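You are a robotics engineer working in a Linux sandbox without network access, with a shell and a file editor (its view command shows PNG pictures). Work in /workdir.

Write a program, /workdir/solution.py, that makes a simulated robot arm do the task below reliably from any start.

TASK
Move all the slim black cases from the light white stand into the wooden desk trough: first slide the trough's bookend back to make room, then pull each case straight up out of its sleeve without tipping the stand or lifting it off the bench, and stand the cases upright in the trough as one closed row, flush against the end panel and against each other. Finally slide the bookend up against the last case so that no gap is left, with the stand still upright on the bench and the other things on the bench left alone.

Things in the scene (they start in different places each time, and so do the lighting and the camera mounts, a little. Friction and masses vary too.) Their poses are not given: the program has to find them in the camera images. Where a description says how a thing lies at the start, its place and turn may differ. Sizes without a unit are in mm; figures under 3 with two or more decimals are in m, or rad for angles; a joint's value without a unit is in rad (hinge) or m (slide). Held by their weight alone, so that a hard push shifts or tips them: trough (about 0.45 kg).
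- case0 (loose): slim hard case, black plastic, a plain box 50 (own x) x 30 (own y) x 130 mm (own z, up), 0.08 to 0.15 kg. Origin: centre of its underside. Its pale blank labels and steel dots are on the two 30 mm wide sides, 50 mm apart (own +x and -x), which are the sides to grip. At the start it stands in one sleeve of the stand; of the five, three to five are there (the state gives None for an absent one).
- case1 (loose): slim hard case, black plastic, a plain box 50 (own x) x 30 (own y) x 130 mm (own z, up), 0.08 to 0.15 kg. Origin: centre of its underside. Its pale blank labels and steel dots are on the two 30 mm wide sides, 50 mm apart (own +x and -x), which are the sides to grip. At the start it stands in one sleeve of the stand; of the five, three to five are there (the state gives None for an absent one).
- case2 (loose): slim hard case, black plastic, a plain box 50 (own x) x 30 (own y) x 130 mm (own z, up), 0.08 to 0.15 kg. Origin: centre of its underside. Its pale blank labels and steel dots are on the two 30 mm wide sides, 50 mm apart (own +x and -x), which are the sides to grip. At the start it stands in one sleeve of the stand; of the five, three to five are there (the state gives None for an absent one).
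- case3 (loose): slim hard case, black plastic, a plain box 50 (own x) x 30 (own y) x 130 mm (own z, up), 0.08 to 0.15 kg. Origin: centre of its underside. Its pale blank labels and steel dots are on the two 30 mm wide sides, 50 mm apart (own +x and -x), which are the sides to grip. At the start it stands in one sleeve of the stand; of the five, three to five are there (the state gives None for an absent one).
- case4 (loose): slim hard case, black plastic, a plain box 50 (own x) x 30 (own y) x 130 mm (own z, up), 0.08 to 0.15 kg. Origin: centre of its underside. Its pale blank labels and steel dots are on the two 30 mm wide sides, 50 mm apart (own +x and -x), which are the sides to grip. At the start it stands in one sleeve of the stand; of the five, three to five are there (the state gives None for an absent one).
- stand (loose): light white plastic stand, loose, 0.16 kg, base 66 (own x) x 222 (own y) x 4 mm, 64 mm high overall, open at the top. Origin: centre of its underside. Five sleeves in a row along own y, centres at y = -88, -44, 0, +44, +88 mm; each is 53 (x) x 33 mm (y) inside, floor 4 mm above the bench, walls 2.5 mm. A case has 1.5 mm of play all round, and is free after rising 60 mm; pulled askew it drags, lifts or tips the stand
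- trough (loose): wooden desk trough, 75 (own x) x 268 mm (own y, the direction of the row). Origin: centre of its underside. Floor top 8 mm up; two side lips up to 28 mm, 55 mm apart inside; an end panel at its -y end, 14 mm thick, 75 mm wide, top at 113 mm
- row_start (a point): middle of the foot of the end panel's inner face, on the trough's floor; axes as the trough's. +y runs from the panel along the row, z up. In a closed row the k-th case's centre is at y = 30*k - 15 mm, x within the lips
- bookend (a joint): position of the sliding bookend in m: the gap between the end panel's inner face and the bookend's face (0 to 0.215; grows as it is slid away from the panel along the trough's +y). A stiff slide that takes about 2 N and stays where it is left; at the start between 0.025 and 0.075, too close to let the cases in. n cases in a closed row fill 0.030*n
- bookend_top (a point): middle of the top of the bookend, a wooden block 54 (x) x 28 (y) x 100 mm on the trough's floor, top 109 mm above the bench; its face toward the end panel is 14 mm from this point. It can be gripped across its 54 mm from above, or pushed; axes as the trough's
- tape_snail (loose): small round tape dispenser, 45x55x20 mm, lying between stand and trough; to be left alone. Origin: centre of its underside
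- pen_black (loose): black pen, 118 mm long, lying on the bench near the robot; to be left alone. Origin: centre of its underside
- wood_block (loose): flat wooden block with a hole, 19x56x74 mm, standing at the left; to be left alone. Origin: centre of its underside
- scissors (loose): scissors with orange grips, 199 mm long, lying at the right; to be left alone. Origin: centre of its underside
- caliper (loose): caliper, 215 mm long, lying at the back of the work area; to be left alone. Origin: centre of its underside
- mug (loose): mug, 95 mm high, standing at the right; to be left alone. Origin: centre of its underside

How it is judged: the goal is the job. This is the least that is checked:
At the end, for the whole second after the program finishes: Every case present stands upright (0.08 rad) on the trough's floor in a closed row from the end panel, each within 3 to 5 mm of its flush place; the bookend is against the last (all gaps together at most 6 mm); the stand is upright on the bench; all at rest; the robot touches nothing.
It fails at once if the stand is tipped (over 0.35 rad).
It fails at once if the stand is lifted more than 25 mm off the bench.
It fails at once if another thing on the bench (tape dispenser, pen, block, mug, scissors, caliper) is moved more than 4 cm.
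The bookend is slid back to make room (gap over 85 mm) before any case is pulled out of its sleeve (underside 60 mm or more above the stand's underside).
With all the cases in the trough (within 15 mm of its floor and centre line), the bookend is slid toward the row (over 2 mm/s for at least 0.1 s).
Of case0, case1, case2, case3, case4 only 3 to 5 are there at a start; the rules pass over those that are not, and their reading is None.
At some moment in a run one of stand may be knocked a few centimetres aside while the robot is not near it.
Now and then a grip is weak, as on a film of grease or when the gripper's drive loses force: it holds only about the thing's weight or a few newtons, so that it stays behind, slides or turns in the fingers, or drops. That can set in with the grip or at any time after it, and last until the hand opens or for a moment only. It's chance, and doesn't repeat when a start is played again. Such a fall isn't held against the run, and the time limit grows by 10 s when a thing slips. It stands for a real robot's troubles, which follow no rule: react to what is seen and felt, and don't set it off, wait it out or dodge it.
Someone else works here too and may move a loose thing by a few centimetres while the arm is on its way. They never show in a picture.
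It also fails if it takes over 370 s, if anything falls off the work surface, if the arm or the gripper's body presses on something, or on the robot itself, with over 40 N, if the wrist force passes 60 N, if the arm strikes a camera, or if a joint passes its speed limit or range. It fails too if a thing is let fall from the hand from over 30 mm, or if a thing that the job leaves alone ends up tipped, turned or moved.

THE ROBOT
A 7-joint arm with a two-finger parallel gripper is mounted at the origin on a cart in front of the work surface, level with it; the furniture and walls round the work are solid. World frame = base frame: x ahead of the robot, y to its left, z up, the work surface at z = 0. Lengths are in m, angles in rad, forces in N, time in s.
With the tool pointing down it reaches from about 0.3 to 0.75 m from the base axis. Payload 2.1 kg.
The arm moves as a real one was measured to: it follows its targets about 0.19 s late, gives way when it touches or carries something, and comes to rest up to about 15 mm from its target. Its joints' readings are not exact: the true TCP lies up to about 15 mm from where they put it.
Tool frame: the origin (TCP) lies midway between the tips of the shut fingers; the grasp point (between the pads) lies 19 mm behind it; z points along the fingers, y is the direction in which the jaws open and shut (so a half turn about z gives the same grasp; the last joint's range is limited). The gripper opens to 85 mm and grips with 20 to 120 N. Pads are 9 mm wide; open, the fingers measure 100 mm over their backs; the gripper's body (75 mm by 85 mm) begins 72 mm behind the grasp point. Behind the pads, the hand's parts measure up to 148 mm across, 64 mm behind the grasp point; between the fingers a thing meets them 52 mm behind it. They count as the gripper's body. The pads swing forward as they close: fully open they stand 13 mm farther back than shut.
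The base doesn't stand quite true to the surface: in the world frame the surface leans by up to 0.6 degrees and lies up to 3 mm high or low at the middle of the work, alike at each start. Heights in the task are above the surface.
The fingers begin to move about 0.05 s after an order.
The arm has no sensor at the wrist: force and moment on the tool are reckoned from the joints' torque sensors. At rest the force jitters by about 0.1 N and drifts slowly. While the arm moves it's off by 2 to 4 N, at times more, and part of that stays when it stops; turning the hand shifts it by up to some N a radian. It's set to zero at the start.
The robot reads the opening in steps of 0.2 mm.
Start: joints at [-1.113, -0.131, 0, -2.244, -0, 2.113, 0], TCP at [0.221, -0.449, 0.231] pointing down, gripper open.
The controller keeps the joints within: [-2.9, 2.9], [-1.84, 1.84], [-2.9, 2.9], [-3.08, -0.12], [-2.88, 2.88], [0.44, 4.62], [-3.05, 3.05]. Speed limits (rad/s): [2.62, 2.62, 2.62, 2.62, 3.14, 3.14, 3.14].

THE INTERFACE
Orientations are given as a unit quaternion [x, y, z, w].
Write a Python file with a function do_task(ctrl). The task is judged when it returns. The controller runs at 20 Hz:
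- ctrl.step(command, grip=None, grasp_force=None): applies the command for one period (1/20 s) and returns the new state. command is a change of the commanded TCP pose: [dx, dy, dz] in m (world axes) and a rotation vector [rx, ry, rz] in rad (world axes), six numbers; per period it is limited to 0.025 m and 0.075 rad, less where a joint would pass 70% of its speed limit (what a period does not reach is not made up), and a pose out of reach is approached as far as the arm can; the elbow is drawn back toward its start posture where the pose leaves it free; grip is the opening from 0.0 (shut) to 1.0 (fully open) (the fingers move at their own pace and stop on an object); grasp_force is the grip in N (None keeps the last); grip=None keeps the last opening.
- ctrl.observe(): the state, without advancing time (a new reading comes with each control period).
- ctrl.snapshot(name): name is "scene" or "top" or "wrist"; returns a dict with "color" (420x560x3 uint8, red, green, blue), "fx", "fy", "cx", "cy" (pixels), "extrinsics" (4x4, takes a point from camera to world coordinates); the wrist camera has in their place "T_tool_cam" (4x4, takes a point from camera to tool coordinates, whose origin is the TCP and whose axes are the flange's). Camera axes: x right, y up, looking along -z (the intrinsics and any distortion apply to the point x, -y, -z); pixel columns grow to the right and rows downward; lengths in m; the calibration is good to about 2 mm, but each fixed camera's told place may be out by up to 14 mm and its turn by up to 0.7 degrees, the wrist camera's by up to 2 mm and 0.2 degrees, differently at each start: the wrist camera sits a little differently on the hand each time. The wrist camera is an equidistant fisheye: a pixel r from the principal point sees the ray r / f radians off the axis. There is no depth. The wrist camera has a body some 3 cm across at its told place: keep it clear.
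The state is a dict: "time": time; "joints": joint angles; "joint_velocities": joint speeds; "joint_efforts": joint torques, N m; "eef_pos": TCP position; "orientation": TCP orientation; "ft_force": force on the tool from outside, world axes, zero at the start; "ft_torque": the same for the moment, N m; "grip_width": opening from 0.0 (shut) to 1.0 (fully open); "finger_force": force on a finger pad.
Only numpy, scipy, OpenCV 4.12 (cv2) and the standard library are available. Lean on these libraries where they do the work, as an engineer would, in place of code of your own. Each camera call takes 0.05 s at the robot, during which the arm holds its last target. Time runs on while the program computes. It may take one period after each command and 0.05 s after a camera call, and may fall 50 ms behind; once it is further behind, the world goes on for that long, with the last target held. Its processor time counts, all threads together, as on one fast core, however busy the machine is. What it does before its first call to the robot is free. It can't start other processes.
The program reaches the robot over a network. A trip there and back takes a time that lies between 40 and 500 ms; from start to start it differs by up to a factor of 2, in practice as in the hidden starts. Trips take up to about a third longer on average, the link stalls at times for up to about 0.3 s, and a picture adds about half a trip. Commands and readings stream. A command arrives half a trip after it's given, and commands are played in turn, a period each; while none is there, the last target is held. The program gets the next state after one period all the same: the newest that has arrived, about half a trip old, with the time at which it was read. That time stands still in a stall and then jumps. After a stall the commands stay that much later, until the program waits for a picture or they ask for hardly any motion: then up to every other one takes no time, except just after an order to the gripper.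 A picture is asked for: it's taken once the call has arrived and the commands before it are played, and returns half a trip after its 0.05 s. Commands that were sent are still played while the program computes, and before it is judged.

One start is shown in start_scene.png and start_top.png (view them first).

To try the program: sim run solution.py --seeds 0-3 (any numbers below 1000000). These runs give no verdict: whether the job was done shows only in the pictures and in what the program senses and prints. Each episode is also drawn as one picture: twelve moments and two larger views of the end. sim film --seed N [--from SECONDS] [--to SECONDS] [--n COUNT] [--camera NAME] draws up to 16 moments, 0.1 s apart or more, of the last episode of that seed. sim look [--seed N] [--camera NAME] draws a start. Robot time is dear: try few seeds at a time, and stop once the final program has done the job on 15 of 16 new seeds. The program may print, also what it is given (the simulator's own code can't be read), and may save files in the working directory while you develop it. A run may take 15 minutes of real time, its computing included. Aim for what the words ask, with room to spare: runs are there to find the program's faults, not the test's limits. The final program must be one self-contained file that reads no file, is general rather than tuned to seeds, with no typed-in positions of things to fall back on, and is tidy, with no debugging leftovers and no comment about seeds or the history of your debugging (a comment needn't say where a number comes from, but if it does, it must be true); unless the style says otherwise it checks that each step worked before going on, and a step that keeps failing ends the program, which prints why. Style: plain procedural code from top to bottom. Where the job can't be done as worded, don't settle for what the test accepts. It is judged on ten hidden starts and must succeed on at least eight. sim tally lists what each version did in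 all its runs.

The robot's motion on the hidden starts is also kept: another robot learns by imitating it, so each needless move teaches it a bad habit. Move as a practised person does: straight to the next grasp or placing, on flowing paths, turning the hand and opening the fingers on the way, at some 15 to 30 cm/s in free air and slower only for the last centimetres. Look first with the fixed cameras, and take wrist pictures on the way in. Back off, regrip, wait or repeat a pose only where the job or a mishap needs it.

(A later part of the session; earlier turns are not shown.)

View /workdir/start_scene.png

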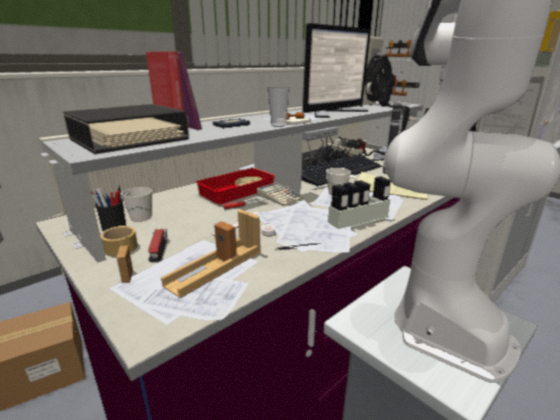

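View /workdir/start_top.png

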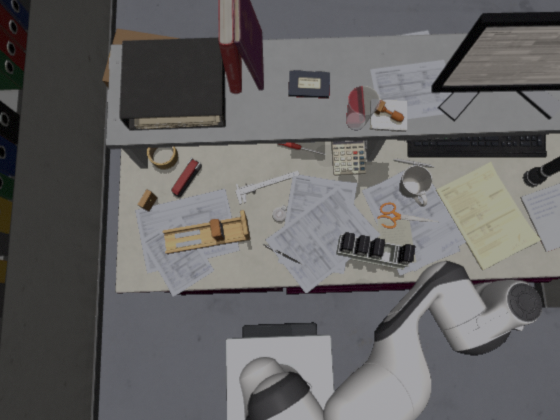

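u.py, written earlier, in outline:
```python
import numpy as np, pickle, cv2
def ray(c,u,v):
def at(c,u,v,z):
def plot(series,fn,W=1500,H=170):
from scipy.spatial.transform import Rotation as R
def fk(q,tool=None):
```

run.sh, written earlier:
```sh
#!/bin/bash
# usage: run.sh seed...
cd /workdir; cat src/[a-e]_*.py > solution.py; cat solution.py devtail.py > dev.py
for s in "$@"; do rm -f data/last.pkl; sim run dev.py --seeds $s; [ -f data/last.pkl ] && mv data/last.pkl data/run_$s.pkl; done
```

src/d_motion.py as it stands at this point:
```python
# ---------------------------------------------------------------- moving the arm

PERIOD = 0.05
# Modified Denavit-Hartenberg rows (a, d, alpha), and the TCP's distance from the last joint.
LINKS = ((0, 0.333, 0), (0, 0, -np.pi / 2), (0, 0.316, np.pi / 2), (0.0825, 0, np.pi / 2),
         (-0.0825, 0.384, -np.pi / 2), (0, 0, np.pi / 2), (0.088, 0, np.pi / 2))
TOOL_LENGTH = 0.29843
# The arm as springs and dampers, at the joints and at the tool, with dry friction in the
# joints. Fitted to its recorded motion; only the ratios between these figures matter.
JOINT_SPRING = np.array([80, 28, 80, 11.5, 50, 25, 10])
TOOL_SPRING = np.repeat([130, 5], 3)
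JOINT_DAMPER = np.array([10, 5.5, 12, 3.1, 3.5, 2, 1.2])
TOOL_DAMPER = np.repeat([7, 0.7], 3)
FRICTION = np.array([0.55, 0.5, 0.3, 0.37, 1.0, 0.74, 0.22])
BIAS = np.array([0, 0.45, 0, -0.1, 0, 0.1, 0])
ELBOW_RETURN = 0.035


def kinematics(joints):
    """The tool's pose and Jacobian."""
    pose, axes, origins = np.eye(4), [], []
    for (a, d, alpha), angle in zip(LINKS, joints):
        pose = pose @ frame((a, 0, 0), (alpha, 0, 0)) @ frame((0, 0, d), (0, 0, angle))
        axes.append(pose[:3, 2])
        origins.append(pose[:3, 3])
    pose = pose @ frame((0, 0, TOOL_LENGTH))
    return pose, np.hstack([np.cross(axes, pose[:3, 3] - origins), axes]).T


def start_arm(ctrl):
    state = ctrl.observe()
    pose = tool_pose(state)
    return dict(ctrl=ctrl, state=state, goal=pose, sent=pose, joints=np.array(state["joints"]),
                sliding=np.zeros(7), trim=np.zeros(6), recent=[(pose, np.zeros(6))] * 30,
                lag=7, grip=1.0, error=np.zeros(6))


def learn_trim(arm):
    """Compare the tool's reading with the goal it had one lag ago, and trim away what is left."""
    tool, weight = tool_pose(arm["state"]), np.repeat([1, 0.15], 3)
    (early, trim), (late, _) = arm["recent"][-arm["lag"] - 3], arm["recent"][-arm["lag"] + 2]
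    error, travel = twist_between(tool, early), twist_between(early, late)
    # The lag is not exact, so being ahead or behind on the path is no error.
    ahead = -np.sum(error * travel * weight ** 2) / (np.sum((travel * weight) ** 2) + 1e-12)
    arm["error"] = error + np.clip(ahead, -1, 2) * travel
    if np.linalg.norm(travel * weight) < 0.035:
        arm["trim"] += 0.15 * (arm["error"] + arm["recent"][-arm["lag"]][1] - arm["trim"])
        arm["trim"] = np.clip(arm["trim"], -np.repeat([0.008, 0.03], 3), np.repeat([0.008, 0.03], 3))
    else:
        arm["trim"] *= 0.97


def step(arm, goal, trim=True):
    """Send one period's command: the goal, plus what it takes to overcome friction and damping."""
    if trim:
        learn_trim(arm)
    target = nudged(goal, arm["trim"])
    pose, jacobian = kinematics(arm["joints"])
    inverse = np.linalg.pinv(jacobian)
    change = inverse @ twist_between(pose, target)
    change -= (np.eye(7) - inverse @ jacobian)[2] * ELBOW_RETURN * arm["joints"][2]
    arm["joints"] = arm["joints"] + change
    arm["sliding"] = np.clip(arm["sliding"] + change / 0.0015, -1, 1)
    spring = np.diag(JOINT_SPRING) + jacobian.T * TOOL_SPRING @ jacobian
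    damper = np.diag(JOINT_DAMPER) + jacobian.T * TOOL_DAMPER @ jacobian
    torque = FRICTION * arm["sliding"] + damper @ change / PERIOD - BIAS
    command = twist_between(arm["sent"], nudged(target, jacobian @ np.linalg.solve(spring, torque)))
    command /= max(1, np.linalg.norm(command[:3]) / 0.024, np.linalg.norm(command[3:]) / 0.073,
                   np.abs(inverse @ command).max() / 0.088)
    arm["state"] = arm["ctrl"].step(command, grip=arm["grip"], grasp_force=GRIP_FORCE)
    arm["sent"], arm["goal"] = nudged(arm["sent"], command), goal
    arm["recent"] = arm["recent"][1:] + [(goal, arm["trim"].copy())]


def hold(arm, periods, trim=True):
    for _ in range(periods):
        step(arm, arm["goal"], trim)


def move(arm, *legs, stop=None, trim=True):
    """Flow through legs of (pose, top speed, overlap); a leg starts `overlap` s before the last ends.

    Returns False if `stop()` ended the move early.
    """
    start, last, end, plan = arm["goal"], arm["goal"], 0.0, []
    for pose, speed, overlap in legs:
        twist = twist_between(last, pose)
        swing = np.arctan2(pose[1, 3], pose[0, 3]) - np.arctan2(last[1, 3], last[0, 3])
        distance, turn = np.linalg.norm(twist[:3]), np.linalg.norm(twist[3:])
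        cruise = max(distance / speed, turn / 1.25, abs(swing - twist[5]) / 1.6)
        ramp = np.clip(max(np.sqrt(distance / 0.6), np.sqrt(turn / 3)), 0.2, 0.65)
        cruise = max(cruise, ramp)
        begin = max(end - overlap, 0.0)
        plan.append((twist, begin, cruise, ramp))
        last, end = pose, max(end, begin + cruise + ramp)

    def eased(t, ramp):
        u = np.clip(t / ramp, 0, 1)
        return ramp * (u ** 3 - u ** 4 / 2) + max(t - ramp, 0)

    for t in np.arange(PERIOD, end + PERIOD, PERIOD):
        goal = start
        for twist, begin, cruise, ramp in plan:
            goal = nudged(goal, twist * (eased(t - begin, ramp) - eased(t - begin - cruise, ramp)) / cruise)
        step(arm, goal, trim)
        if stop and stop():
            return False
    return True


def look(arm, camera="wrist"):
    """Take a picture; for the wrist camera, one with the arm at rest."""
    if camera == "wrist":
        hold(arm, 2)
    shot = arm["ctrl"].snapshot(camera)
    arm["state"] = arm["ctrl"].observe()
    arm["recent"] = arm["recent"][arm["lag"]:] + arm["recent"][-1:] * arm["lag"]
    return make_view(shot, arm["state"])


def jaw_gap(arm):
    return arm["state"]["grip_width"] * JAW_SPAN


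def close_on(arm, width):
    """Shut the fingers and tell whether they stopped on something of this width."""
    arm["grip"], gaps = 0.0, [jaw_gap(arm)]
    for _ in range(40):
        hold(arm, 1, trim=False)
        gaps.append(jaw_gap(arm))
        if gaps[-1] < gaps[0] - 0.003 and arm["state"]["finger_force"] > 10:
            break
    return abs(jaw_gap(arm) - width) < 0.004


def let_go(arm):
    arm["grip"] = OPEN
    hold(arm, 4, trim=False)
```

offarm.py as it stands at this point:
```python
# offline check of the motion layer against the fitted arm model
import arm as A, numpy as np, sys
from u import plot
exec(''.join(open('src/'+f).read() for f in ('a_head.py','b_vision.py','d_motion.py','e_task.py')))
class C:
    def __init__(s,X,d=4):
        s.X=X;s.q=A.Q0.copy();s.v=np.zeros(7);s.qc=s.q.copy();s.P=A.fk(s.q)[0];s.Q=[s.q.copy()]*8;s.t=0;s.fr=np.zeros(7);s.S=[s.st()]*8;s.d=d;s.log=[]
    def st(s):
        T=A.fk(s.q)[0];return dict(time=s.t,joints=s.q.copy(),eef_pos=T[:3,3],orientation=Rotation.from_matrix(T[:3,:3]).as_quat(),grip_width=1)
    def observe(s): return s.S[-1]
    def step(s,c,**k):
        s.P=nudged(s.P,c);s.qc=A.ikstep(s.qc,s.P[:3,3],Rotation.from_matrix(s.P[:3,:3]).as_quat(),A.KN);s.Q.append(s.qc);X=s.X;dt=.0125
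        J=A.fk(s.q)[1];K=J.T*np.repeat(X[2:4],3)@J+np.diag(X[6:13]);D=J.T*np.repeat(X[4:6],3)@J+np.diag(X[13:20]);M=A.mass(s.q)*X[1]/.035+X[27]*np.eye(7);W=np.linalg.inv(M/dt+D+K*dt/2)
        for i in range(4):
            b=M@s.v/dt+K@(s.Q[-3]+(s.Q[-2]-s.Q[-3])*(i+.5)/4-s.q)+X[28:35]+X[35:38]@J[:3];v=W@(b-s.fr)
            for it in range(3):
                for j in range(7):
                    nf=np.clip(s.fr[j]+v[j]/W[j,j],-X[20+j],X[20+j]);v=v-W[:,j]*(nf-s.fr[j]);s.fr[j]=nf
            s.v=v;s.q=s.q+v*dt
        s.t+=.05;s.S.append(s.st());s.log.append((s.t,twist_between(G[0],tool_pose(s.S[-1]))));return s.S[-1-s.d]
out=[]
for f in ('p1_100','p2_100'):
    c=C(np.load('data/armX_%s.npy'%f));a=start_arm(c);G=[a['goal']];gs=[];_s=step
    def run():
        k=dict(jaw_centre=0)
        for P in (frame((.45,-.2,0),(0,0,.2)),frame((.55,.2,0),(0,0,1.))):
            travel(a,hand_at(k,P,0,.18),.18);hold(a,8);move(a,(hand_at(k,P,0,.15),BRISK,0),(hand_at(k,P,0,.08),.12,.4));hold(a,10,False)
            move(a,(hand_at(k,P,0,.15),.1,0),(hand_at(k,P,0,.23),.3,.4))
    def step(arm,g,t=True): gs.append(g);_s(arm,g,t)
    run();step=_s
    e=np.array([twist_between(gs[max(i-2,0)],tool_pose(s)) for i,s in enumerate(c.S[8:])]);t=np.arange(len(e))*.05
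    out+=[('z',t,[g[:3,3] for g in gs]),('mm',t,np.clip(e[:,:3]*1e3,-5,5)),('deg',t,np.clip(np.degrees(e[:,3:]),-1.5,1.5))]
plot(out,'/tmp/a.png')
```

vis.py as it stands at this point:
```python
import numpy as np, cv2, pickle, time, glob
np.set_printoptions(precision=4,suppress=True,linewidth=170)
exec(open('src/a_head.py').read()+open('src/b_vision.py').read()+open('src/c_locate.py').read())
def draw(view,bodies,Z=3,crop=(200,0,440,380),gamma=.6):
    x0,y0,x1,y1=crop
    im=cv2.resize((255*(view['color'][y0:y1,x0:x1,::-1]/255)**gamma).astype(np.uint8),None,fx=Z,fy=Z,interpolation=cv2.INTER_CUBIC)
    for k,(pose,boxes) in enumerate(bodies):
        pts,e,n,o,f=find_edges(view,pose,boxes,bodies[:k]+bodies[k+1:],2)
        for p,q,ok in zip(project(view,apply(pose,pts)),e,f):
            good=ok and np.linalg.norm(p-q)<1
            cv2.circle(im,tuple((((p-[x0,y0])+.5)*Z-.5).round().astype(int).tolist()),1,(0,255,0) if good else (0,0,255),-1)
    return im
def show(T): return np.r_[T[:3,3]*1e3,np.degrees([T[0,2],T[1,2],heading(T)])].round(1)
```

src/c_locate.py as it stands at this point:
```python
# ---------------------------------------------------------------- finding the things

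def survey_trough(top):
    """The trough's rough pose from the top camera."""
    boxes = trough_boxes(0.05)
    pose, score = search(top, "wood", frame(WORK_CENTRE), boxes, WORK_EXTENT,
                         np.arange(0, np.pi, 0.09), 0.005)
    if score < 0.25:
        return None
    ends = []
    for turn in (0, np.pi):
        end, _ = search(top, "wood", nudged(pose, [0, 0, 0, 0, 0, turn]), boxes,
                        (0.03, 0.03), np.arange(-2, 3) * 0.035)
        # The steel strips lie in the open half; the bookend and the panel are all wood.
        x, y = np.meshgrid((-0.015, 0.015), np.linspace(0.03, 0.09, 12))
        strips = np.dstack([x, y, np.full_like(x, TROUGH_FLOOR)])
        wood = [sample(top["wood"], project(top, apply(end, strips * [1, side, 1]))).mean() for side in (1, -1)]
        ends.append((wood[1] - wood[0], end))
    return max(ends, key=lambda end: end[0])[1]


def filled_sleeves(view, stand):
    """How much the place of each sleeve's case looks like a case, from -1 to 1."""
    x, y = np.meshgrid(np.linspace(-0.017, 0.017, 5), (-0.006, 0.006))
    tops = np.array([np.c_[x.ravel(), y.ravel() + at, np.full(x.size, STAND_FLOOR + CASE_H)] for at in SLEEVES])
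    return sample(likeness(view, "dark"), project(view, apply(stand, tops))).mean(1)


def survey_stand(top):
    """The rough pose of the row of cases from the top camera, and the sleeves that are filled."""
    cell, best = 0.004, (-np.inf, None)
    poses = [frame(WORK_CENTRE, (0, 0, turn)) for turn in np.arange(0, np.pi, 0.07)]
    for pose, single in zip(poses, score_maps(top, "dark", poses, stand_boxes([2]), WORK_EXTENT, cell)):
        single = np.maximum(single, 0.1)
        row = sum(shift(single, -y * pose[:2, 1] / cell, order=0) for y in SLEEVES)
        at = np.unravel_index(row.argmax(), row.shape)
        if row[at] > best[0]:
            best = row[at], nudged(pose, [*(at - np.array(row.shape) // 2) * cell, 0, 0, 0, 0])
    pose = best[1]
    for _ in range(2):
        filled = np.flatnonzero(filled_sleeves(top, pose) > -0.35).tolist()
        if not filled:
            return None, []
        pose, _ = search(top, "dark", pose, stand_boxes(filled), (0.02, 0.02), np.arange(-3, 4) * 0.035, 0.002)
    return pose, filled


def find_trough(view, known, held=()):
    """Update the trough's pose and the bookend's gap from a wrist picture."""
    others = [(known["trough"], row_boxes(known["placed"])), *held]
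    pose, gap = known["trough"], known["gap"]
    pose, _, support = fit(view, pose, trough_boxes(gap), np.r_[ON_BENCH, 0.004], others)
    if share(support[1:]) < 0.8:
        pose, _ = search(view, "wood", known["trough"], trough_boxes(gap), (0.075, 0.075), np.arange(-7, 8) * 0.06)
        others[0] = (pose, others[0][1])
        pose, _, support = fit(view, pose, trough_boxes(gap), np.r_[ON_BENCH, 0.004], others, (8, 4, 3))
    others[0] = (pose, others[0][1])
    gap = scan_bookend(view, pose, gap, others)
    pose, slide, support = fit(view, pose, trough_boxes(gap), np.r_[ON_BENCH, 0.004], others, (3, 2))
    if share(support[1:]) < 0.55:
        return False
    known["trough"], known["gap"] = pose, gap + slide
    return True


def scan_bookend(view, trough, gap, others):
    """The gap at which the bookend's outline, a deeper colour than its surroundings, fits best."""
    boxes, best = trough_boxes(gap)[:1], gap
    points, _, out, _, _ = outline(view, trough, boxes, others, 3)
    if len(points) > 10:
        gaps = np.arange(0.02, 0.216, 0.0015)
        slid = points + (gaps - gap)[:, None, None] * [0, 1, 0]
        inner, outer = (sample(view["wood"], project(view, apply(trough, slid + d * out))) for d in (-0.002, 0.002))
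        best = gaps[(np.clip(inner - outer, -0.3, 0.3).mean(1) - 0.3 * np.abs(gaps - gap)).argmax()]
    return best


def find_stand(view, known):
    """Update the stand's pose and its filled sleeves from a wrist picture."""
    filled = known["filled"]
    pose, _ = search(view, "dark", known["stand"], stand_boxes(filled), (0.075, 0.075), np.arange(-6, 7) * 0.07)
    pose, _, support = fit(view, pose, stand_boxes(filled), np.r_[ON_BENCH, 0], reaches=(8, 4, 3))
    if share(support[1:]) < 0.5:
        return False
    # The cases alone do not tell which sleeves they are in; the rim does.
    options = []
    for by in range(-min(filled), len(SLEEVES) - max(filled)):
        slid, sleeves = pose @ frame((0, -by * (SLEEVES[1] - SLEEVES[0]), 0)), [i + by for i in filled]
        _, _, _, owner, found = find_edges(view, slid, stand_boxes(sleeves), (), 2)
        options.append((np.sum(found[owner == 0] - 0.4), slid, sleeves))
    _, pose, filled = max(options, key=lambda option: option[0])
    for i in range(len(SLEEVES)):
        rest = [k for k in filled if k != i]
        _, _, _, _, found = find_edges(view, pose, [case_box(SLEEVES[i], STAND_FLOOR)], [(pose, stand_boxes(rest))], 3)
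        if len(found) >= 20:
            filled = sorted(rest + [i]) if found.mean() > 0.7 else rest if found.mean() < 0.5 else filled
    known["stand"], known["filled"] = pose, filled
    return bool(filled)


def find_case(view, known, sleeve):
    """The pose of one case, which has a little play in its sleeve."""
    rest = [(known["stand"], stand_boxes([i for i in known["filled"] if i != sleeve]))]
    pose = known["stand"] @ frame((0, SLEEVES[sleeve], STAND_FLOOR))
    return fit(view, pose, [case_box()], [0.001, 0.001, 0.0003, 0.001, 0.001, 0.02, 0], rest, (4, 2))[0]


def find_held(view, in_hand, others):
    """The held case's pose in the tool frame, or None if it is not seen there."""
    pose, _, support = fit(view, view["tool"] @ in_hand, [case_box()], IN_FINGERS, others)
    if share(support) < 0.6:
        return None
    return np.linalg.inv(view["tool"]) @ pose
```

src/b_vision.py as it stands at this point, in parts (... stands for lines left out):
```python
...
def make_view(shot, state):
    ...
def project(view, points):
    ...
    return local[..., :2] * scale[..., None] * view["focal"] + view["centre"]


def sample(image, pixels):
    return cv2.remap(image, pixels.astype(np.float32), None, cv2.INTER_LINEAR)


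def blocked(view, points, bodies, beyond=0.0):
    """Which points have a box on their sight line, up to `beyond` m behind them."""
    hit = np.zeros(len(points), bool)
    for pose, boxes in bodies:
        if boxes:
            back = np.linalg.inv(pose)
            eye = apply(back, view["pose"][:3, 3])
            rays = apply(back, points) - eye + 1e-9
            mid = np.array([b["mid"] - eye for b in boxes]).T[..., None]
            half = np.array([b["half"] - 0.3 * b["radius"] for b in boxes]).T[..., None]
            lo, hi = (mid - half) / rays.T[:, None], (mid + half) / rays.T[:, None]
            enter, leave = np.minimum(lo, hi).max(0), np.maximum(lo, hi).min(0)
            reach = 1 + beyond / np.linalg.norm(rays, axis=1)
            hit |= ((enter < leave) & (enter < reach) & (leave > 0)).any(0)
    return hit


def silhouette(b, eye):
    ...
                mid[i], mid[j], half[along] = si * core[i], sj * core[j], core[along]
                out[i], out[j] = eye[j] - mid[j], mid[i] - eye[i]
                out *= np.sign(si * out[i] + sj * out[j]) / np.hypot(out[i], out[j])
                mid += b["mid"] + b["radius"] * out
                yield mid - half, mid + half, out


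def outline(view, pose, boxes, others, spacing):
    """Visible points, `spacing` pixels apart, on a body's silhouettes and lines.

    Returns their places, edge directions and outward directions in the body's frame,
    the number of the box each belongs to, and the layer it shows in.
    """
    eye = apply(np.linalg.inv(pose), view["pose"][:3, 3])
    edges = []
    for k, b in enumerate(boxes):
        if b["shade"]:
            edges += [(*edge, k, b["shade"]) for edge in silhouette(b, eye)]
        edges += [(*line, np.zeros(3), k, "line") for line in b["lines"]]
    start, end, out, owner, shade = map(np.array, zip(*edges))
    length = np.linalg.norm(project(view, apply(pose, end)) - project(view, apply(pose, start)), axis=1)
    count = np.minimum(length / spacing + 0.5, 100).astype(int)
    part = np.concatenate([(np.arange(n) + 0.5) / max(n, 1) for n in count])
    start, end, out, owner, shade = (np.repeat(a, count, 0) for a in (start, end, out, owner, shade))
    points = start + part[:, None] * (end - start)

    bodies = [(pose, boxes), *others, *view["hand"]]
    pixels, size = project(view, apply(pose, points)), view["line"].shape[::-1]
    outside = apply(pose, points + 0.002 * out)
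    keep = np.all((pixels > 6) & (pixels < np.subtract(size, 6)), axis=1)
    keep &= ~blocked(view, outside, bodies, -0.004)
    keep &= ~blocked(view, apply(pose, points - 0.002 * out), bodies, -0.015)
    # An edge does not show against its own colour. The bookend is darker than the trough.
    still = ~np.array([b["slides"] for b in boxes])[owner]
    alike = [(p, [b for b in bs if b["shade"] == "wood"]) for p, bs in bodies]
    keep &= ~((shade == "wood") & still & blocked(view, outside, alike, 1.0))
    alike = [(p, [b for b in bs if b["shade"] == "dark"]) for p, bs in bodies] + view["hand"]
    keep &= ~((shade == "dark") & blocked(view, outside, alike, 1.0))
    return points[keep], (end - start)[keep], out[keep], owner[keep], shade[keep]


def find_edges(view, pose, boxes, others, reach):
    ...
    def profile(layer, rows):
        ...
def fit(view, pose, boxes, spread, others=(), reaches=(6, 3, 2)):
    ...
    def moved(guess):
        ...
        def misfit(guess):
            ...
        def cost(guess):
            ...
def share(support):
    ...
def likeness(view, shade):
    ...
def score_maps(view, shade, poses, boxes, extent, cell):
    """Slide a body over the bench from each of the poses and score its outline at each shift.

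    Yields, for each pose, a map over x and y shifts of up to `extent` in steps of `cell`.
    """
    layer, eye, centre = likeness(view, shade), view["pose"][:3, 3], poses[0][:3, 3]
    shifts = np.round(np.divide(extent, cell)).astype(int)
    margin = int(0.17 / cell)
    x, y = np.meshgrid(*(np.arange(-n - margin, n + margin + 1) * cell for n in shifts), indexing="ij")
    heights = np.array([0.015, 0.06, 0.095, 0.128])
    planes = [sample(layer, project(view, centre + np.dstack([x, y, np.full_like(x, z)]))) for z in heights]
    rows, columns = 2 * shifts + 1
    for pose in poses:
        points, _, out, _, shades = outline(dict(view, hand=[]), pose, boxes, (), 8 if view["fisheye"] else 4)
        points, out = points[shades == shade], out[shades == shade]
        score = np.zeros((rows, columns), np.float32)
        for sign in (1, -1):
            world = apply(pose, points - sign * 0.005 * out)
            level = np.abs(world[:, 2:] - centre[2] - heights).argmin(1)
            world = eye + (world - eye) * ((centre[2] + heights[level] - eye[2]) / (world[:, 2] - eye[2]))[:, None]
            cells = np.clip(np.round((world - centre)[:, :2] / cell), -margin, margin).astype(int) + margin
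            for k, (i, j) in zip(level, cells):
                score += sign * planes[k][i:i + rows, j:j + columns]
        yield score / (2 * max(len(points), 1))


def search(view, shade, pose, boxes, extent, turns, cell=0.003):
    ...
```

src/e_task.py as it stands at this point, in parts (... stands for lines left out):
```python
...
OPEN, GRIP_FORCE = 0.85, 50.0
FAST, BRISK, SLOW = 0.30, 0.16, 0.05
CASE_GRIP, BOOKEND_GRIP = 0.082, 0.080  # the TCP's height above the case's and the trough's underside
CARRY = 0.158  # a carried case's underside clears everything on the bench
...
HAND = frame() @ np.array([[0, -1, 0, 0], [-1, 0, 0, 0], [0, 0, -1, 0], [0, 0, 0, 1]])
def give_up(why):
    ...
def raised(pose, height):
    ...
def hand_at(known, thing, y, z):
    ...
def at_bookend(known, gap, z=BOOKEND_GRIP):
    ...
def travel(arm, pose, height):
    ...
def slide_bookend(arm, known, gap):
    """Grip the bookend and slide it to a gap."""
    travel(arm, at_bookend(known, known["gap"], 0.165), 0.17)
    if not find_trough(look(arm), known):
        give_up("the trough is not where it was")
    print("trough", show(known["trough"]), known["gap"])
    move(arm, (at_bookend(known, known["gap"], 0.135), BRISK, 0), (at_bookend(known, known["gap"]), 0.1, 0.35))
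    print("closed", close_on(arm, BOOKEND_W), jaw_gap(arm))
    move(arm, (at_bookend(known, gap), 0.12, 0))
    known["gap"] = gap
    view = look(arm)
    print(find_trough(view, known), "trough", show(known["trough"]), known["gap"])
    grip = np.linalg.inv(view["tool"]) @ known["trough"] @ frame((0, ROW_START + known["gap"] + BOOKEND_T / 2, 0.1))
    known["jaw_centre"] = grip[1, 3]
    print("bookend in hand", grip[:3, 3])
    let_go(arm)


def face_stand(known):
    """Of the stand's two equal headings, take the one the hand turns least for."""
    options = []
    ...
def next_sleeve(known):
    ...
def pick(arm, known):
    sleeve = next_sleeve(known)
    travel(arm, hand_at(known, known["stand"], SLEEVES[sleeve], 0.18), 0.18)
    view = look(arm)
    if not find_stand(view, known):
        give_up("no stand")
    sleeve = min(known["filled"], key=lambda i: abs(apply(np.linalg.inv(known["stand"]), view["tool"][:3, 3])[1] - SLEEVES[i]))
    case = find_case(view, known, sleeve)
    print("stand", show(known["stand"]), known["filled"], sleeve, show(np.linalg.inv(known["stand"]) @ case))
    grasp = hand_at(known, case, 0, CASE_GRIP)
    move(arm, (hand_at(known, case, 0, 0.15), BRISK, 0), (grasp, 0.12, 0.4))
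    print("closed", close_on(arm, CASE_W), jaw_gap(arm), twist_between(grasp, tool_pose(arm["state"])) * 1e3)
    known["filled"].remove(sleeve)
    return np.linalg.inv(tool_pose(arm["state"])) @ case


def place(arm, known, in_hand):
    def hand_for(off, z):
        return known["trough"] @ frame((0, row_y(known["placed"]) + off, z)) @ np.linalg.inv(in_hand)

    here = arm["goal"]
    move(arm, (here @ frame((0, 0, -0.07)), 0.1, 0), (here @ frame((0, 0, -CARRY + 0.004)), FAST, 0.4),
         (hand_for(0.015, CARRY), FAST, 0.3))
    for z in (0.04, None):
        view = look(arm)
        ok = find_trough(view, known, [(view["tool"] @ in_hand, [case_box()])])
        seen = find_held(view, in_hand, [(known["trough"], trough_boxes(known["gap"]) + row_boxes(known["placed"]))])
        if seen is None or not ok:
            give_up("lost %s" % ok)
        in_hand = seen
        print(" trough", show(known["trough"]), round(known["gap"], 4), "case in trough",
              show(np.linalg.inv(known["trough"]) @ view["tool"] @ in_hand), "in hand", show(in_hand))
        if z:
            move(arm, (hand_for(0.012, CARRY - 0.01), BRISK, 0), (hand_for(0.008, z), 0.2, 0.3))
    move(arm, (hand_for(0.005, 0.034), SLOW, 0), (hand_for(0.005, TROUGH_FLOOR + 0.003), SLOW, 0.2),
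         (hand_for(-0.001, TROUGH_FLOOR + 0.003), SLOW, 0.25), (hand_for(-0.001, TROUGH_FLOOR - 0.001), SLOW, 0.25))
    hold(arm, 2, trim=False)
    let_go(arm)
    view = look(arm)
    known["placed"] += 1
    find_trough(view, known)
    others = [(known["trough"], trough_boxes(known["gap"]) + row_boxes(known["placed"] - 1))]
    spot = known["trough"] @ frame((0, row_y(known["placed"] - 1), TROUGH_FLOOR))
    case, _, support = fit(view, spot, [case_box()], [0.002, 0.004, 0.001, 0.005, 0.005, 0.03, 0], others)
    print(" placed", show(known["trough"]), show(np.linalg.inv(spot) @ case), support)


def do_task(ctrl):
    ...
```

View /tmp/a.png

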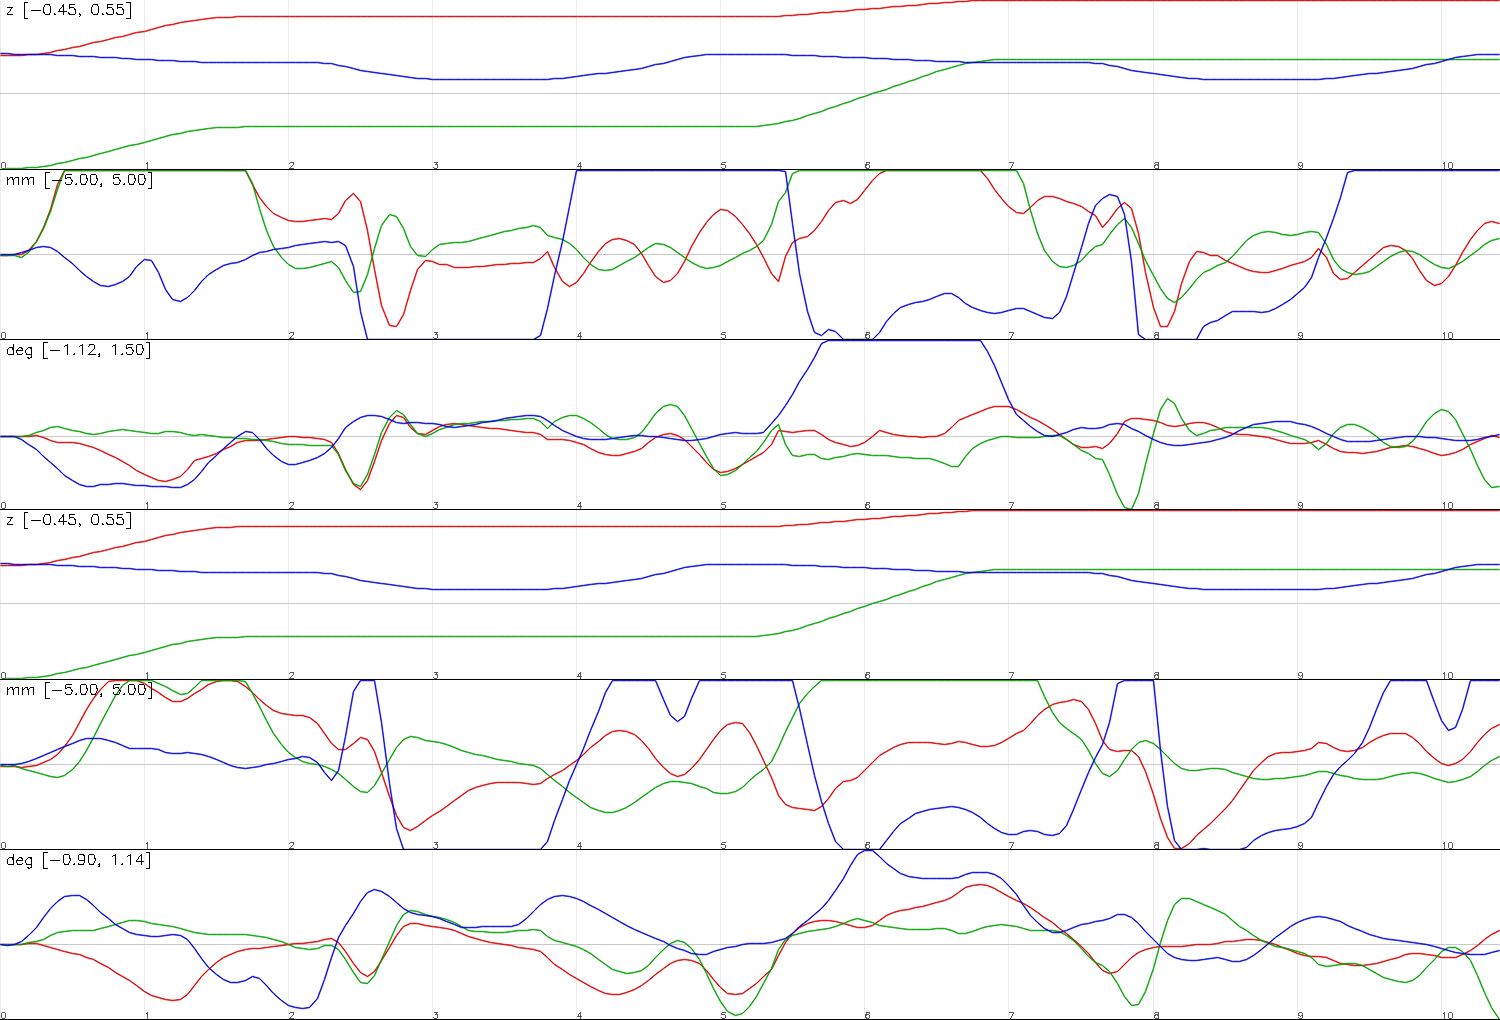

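```bash
cd /workdir; python3 - <<'E'
s=open('src/d_motion.py').read()
s=s.replace("damper @ change / PERIOD - BIAS","(damper - EVEN_LAG * spring) @ change / PERIOD - BIAS").replace("ELBOW_RETURN = 0.035","ELBOW_RETURN = 0.035\nEVEN_LAG = 0.13  # every joint is made to trail by the same time, so that paths stay true").replace("lag=7","lag=9").replace("hold(arm, 2)","hold(arm, 4)")
open('src/d_motion.py','w').write(s)
E
sed -i 's/max(i-2,0)/max(i-4,0)/' offarm.py; python3 offarm.py; cp /tmp/a.png /tmp/b.png; ./run.sh 0
cat > pl.py <<'E'
from vis import *
from u import plot
import sys
log,pics=pickle.load(open('data/run_%s.pkl'%sys.argv[1],'rb'));a,b=map(float,sys.argv[2:4])
log=[l for l in log if a<l[2]['time']<b];t=[l[2]['time'] for l in log];E=np.array([l[5] for l in log]);T=np.array([l[4] for l in log])
plot([('pos',t,[l[2]['eef_pos']-[.4,0,0] for l in log]),('err mm',t,np.clip(E[:,:3]*1e3,-6,6)),('err deg',t,np.clip(np.degrees(E[:,3:]),-2,2)),('trim',t,T*np.repeat([1e3,57.3],3)),('F',t,[l[2]['ft_force'] for l in log]),('grip',t,[[l[2]['grip_width']*85,l[2]['finger_force']] for l in log])],'/tmp/a.png',W=1700,H=180)
E
python3 pl.py 0 0 32
```

View /tmp/a.png

```text
seed 0: ran (28.29 s, 1.04 s of it while the program computed)
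  peaks (forces smoothed over 0.04 s; joint_speed as a share of its limit): {'wrist_N': 55.68, 'joint_speed': 0.42}
  printed:
    0.0 #0 [ 513.  -217.     0.     0.     0.   -22.2] [546.  158.    0.    0.    0.   68.2] [1, 2, 3]
    2.4 #1 trough [ 490.3 -282.7    6.7   -0.5    0.9  -21.4] 0.05481723697713609
    4.5 #1 closed True 0.0520958430913349
    5.7 #2 True trough [ 510.3 -233.7    6.3   -0.5    1.2  -20.4] 0.07955497675393282
    5.7 #2 bookend in hand [-0.0009 -0.0017 -0.0226]
    9.0 #3 stand [546.4 154.6   4.   -0.6   0.3  68.7] [1, 2, 3] 1 [  0.  -44.    4.    0.   -0.    0.2]
    10.7 #3 closed True 0.04926217798594849 [-1.0253  0.9111 -2.8039  6.1326  5.4333  0.9034]
    14.2 #4  trough [ 526.8 -189.4    6.4   -0.6    1.2  -20.6] 0.0313 case in trough [   1.2 -136.8  156.1    0.2    0.6    0.1] in hand [ -0.2  -1.8  79.2  -0.8  -0.2 -89.9]
    16.0 #5  trough [ 529.6 -180.5    5.1   -0.5    1.1  -20.5] 0.0311 case in trough [   2.9 -102.5  109.    -1.5   -1.6   -0.1] in hand [ -2.9  -0.6  77.    0.2  -0.3 -89.9]
    18.1 #6  placed [ 541.  -140.2    3.6   -0.7    0.7  -21.2] [-0.6  0.4 -0.1 -0.  -0.  -0.3] [[17. 94.]]
    21.3 #7 stand [547.7 158.4   5.9  -0.9   0.4  68.3] [2, 3] 3 [-0.2 44.2  4.  -0.  -0.   0. ]
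    23.1 #7 closed True 0.048826229508196727 [-1.3017 -0.146  -3.1107  2.3621  2.4075  1.9402]
    Traceback (most recent call last):
      File "/workdir/dev.py", line 746, in do_task
        try: _task(_C(ctrl))
             ~~~~~^^^^^^^^^^
      File "/workdir/dev.py", line 726, in do_task
        place(arm, known, pick(arm, known))
        ~~~~~^^^^^^^^^^^^^^^^^^^^^^^^^^^^^^
      File "/workdir/dev.py", line 697, in place
        give_up("lost %s" % ok)
        ~~~~~~~^^^^^^^^^^^^^^^^
      File "/workdir/dev.py", line 606, in give_up
        raise RuntimeError(why)
    RuntimeError: lost False
seed 0 drawn, picture: /workdir/pics/film_4_0.png
1 run
```

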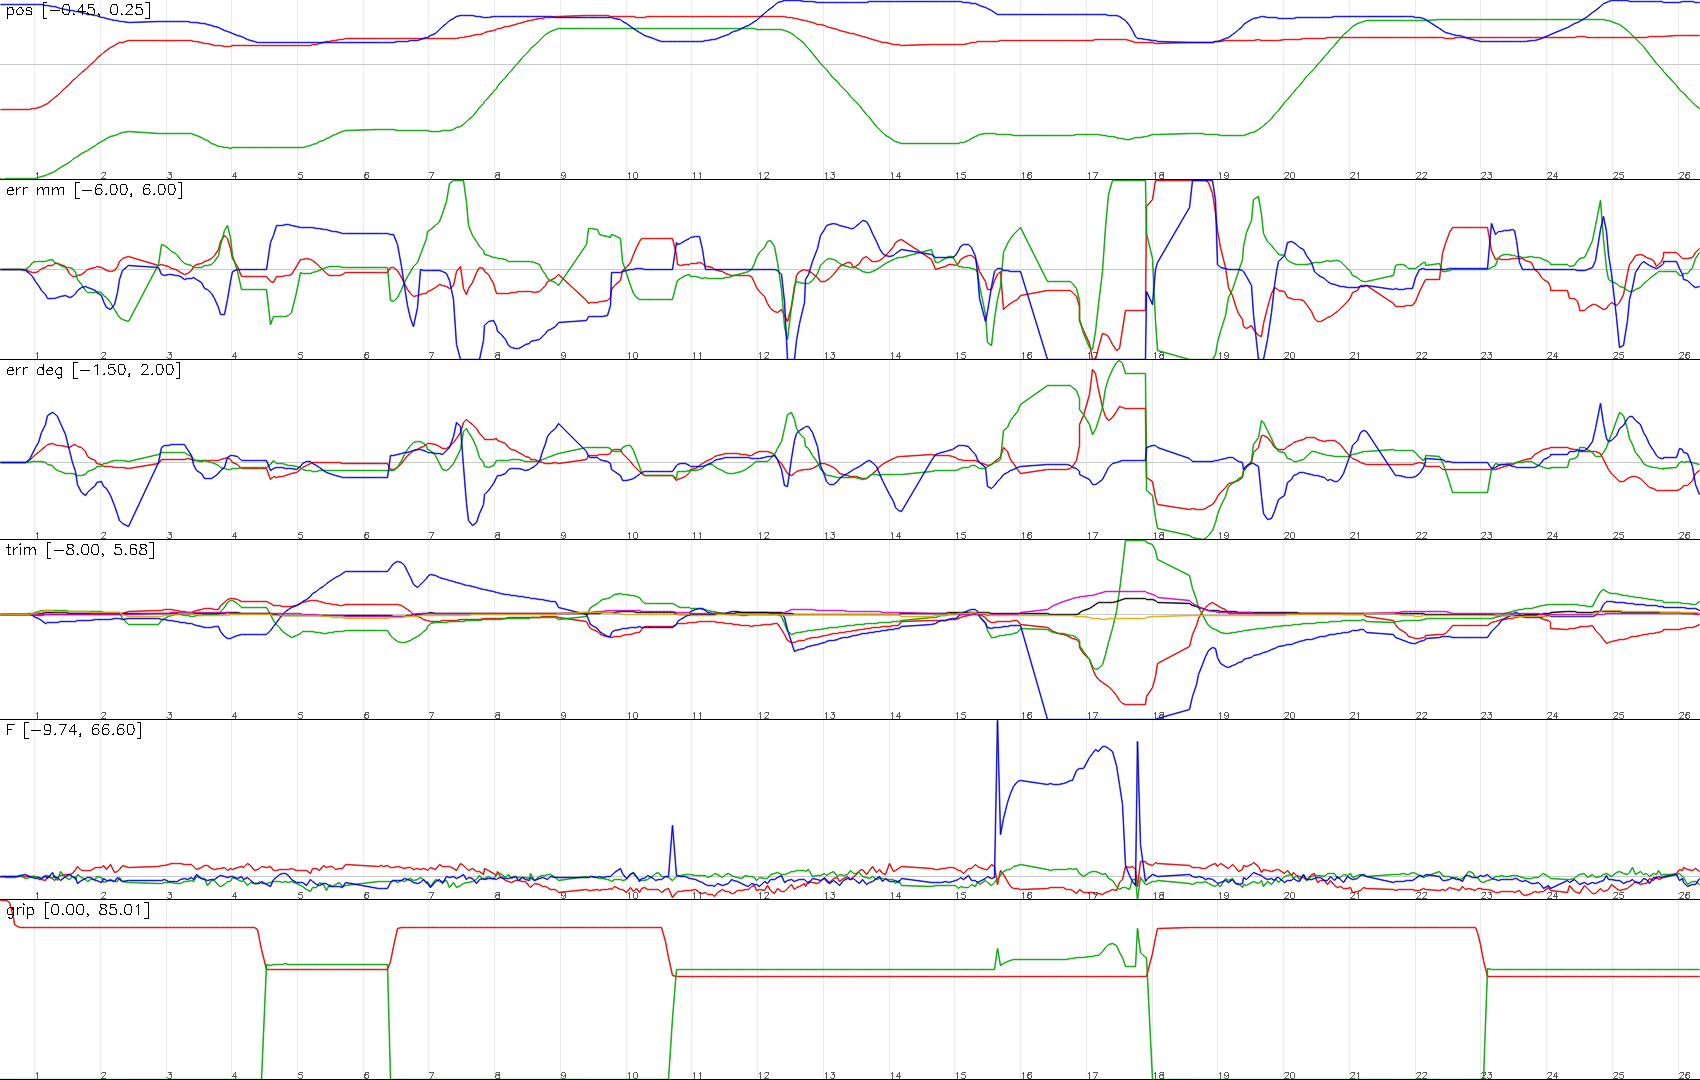

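```bash
cd /workdir; cat > pics.py <<'E'
from vis import *
import sys
log,pics=pickle.load(open('data/run_%s.pkl'%sys.argv[1],'rb'))
ims=[]
for i in (map(int,sys.argv[2:]) if len(sys.argv)>2 else range(len(pics))):
    im=(255*(pics[i][1]['color'][:,:,::-1]/255)**.7).astype(np.uint8)
    if pics[i][0]=='wrist' and (len(sys.argv)<3 or len(sys.argv)>11): im=im[:,170:450].copy()
    elif len(sys.argv)<3 or len(sys.argv)>11: im=cv2.resize(im,(280,420))
    im=im.copy();cv2.putText(im,'#%d %.1f'%(i,pics[i][3]['time']),(3,15),0,.55,(0,0,255),2);ims.append(im)
n=1700//ims[0].shape[1];ims+=[ims[0]*0]*(-len(ims)%n)
cv2.imwrite('/tmp/b.png',np.vstack([np.hstack(ims[i:i+n]) for i in range(0,len(ims),n)]))
E
python3 pics.py 0 1 2 3 4 5 6 7 8
```

View /tmp/b.png

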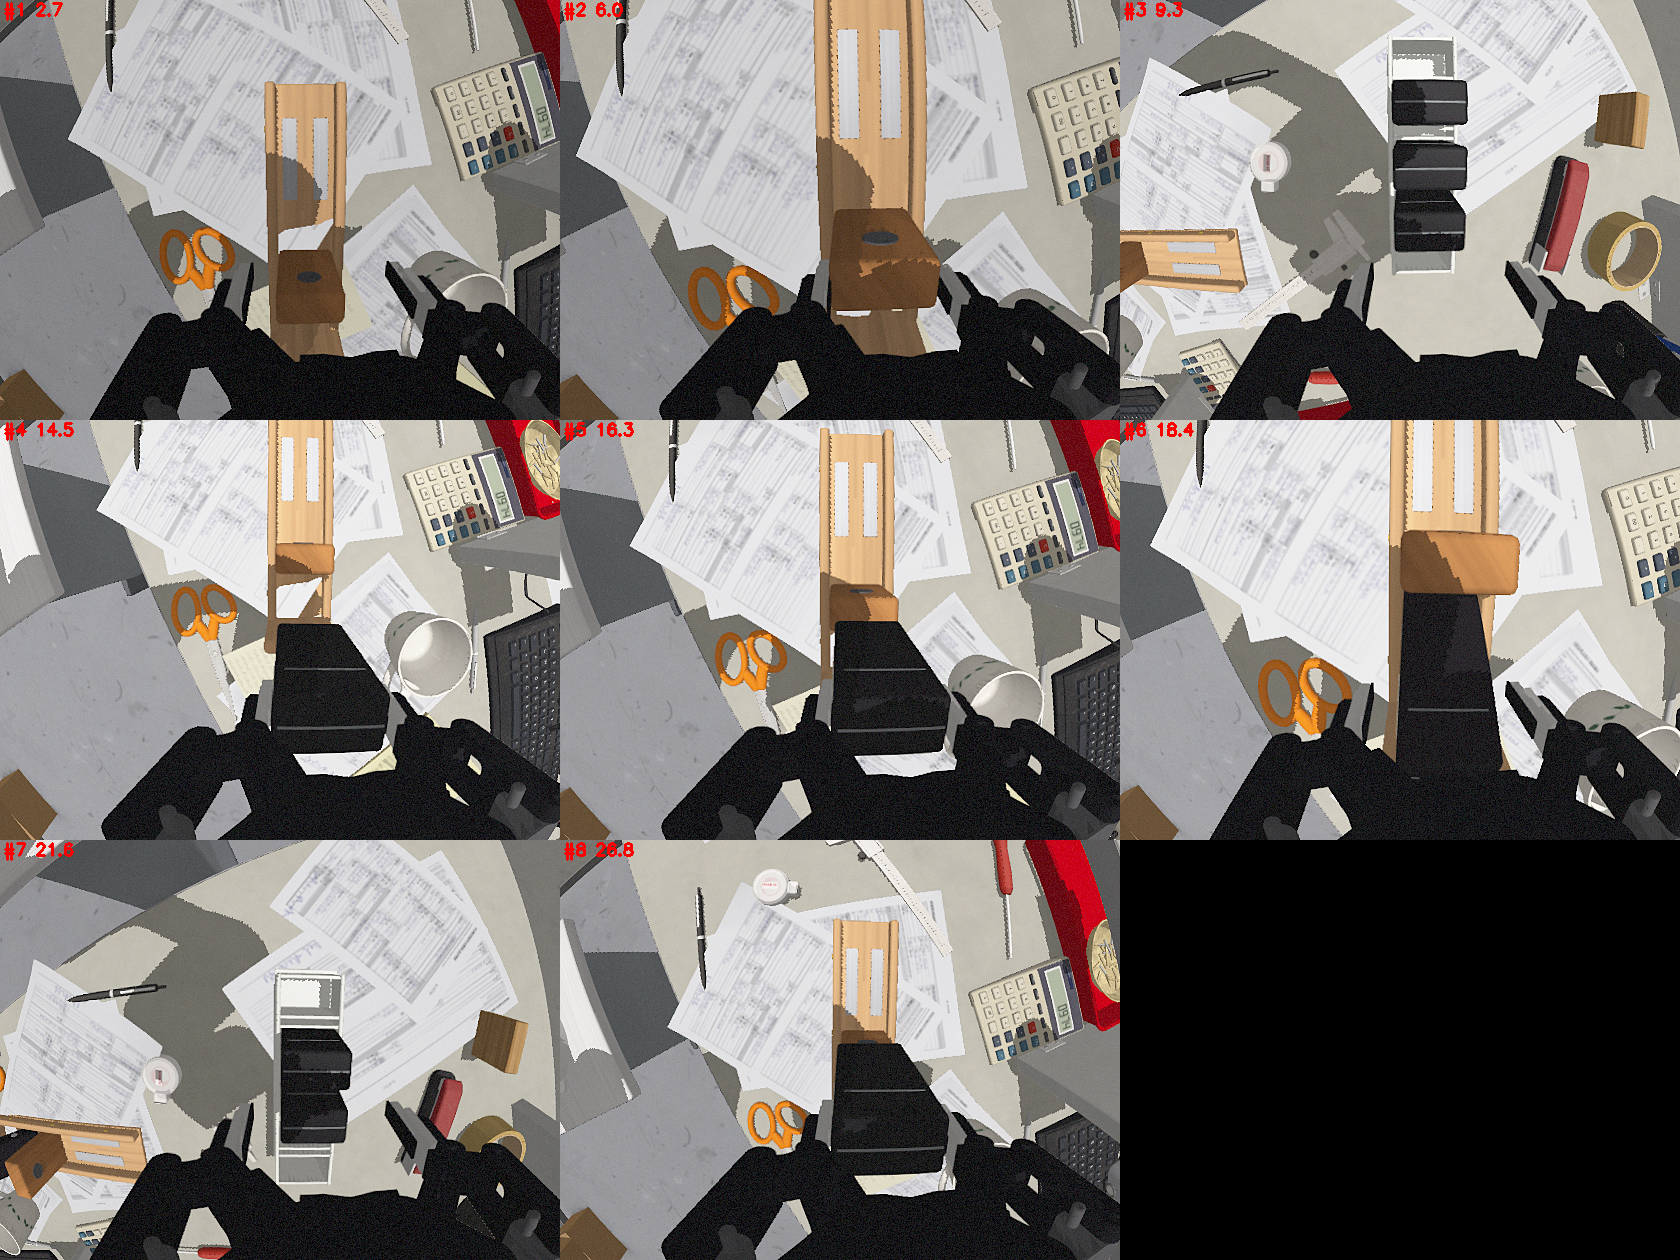

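```bash
cd /workdir; python3 - <<'E'
s=open('src/c_locate.py').read()
a=s.index('def find_trough');b=s.index('def find_stand')
s=s[:a]+'''def scan_along(view, pose, boxes, others, shifts):
    """The shift along the trough at which the outline of these of its boxes shows best."""
    points, _, out, _, shade = outline(view, pose, boxes, (), 3, whole=True)
    out = out * np.where(shade == "steel", -1, 1)[:, None]
    slid = points + shifts[:, None, None] * [0, 1, 0]
    inner, outer = (project(view, apply(pose, slid + d * out)) for d in (-0.002, 0.002))
    edge = np.clip(sample(view["wood"], inner) - sample(view["wood"], outer), -0.3, 0.3)
    hidden = blocked(view, apply(pose, slid).reshape(-1, 3), [*others, *view["hand"]], -0.004)
    seen = in_picture(view, inner) & in_picture(view, outer) & ~hidden.reshape(edge.shape)
    return shifts[(((edge - 0.1) * seen).sum(1) - 15 * np.abs(shifts)).argmax()]


def find_trough(view, known, held=(), gap_spread=0.0005):
    """Update the trough's pose and the bookend's gap from a wrist picture."""
    pose, gap, row = known["trough"], known["gap"], row_boxes(known["placed"])
    spread = np.r_[ON_BENCH, min(gap_spread, 0.004)]
    pose, _, support = fit(view, pose, trough_boxes(gap), spread, [(pose, row), *held], (6, 3))
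    if share(support[1:]) < 0.8:
        pose, _ = search(view, "wood", known["trough"], trough_boxes(gap), (0.075, 0.075), np.arange(-7, 8) * 0.06)
        pose, _, _ = fit(view, pose, trough_boxes(gap), spread, [(pose, row), *held], (8, 4))
    # The long edges fit anywhere along the trough, so its ends are looked for separately.
    pose = pose @ frame((0, scan_along(view, pose, trough_boxes(gap), held, np.arange(-60, 61) * 0.002), 0))
    others = [(pose, row), *held]
    if gap_spread > 0.004:
        gaps = np.arange(0.02, 0.216, 0.0015)
        gap += scan_along(view, pose, trough_boxes(gap)[:1], others, gaps[abs(gaps - gap) < gap_spread] - gap)
    pose, slide, support = fit(view, pose, trough_boxes(gap), spread, others, (4, 3, 2))
    print("  support", support.astype(int).tolist())
    if share(support[1:]) < 0.55:
        return False
    known["trough"], known["gap"] = pose, gap + slide
    return True


'''+s[b:]
open('src/c_locate.py','w').write(s)
s=open('src/b_vision.py').read()
s=s.replace('def outline(view, pose, boxes, others, spacing):','def outline(view, pose, boxes, others, spacing, whole=False):')
s=s.replace('''    Returns their places, edge directions''','''    With `whole`, also those that the hand hides or that lie outside the picture.
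    Returns their places, edge directions''')
s=s.replace('''    bodies = [(pose, boxes), *others, *view["hand"]]
    pixels, size = project(view, apply(pose, points)), view["line"].shape[::-1]
''','''    hand = [] if whole else view["hand"]
    bodies = [(pose, boxes), *others, *hand]
''').replace("keep = np.all((pixels > 6) & (pixels < np.subtract(size, 6)), axis=1)","keep = whole | in_picture(view, project(view, apply(pose, points)))").replace('for p, bs in bodies] + view["hand"]','for p, bs in bodies] + hand')
s=s.replace('def blocked(','''def in_picture(view, pixels):
    return np.all((pixels > 6) & (pixels < np.subtract(view["line"].shape[::-1], 6)), axis=-1)


def blocked(''').replace('outline(dict(view, hand=[]), pose, boxes, (), 8 if view["fisheye"] else 4)','outline(view, pose, boxes, (), 8 if view["fisheye"] else 4, whole=True)')
open('src/b_vision.py','w').write(s)
s=open('src/d_motion.py').read()
s=s.replace('''/ PERIOD - BIAS
''','''/ PERIOD - BIAS
    torque -= jacobian[2] * arm["press"] / NEWTONS
''').replace('grip=1.0,','grip=1.0, press=0.0,').replace("ELBOW_RETURN =","NEWTONS = 3.0  # real force per unit of the figures above\nELBOW_RETURN =",1).replace("Fitted to its recorded motion; only the ratios between these figures matter.","Fitted to its recorded motion.")
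open('src/d_motion.py','w').write(s)
s=open('src/e_task.py').read()
s=s.replace('''    if not find_trough(look(arm), known):''','''    if not find_trough(look(arm), known, gap_spread=0.04):''')
s=s.replace('''    move(arm, (at_bookend(known, gap), 0.12, 0))
''','''    arm["press"] = 8.0
    hold(arm, 2, trim=False)
    move(arm, (at_bookend(known, gap), 0.12, 0), trim=False)
    arm["press"] = 0.0
''').replace('''    view = look(arm)
    print(find_trough(view, known),''','''    view = look(arm, trim=False)
    print(find_trough(view, known, gap_spread=0.2),''').replace('''    let_go(arm)


def face''','''    let_go(arm)
    if abs(known["gap"] - gap) > 0.01:
        give_up("bookend")


def face''')
s=s.replace("(hand_for(0.015, CARRY), FAST, 0.3))","(hand_for(max(0.015, -0.07 - row_y(known[\"placed\"])), CARRY), FAST, 0.3))")
s=s.replace("move(arm, (hand_for(0.012, CARRY - 0.01), BRISK, 0), (hand_for(0.008, z), 0.2, 0.3))","move(arm, (hand_for(0.012, CARRY - 0.01), BRISK, 0), (hand_for(0.008, z), 0.2, 0.45))")
s=s.replace("(hand_for(-0.001, TROUGH_FLOOR + 0.003), SLOW, 0.25), (hand_for(-0.001, TROUGH_FLOOR - 0.001), SLOW, 0.25))","(hand_for(-0.002, TROUGH_FLOOR + 0.003), SLOW, 0.25), (hand_for(-0.002, TROUGH_FLOOR - 0.002), SLOW, 0.2))")
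open('src/e_task.py','w').write(s)
s=open('src/d_motion.py').read()
s=s.replace('def look(arm, camera="wrist"):','def look(arm, camera="wrist", trim=True):').replace("        hold(arm, 4)\n","        hold(arm, 4, trim)\n")
open('src/d_motion.py','w').write(s)
E
cat > t4.py <<'E'
from vis import *
log,pics=pickle.load(open('data/run_0.pkl','rb'))
k=dict(trough=frame([.513,-.217,0],[0,0,-.387]),gap=.05,placed=0)
for i,gs,g in ((1,.04,None),(2,.2,.13),(4,.0005,None),(5,.0005,None)):
    v=make_view(pics[i][1],pics[i][3]);t=time.time()
    if g:k['gap']=g
    held=[(v['tool']@frame([0,-.0018,.079])@np.array([[0,-1,0,0],[-1,0,0,0],[0,0,-1,0],[0,0,0,1]]),[case_box()])] if i>3 else []
    print(find_trough(v,k,held,gs),show(k['trough']),k['gap'],time.time()-t)
E
python3 t4.py
```

```text
  support [[60, 61], [7, 7], [15, 15], [47, 48], [46, 47], [52, 52], [48, 48]]
True [ 488.1 -288.5    7.1   -0.6    0.8  -21.4] 0.06133415719383684 0.14917993545532227
  support [[59, 64], [7, 8], [0, 0], [54, 54], [64, 64], [59, 59], [64, 64]]
True [ 516.7 -216.4    5.9   -0.6    1.1  -20.4] 0.06109083677998913 0.17260313034057617
  support [[22, 25], [11, 11], [0, 0], [41, 41], [38, 38], [47, 47], [38, 38]]
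True [ 516.3 -217.7    5.7   -0.6    1.3  -20.6] 0.061072880051737236 0.06661486625671387
  support [[30, 31], [2, 2], [14, 14], [42, 42], [42, 42], [61, 61], [44, 44]]
True [ 515.8 -217.8    5.2   -0.5    1.3  -20.5] 0.06158043525188295 0.0799412727355957
```

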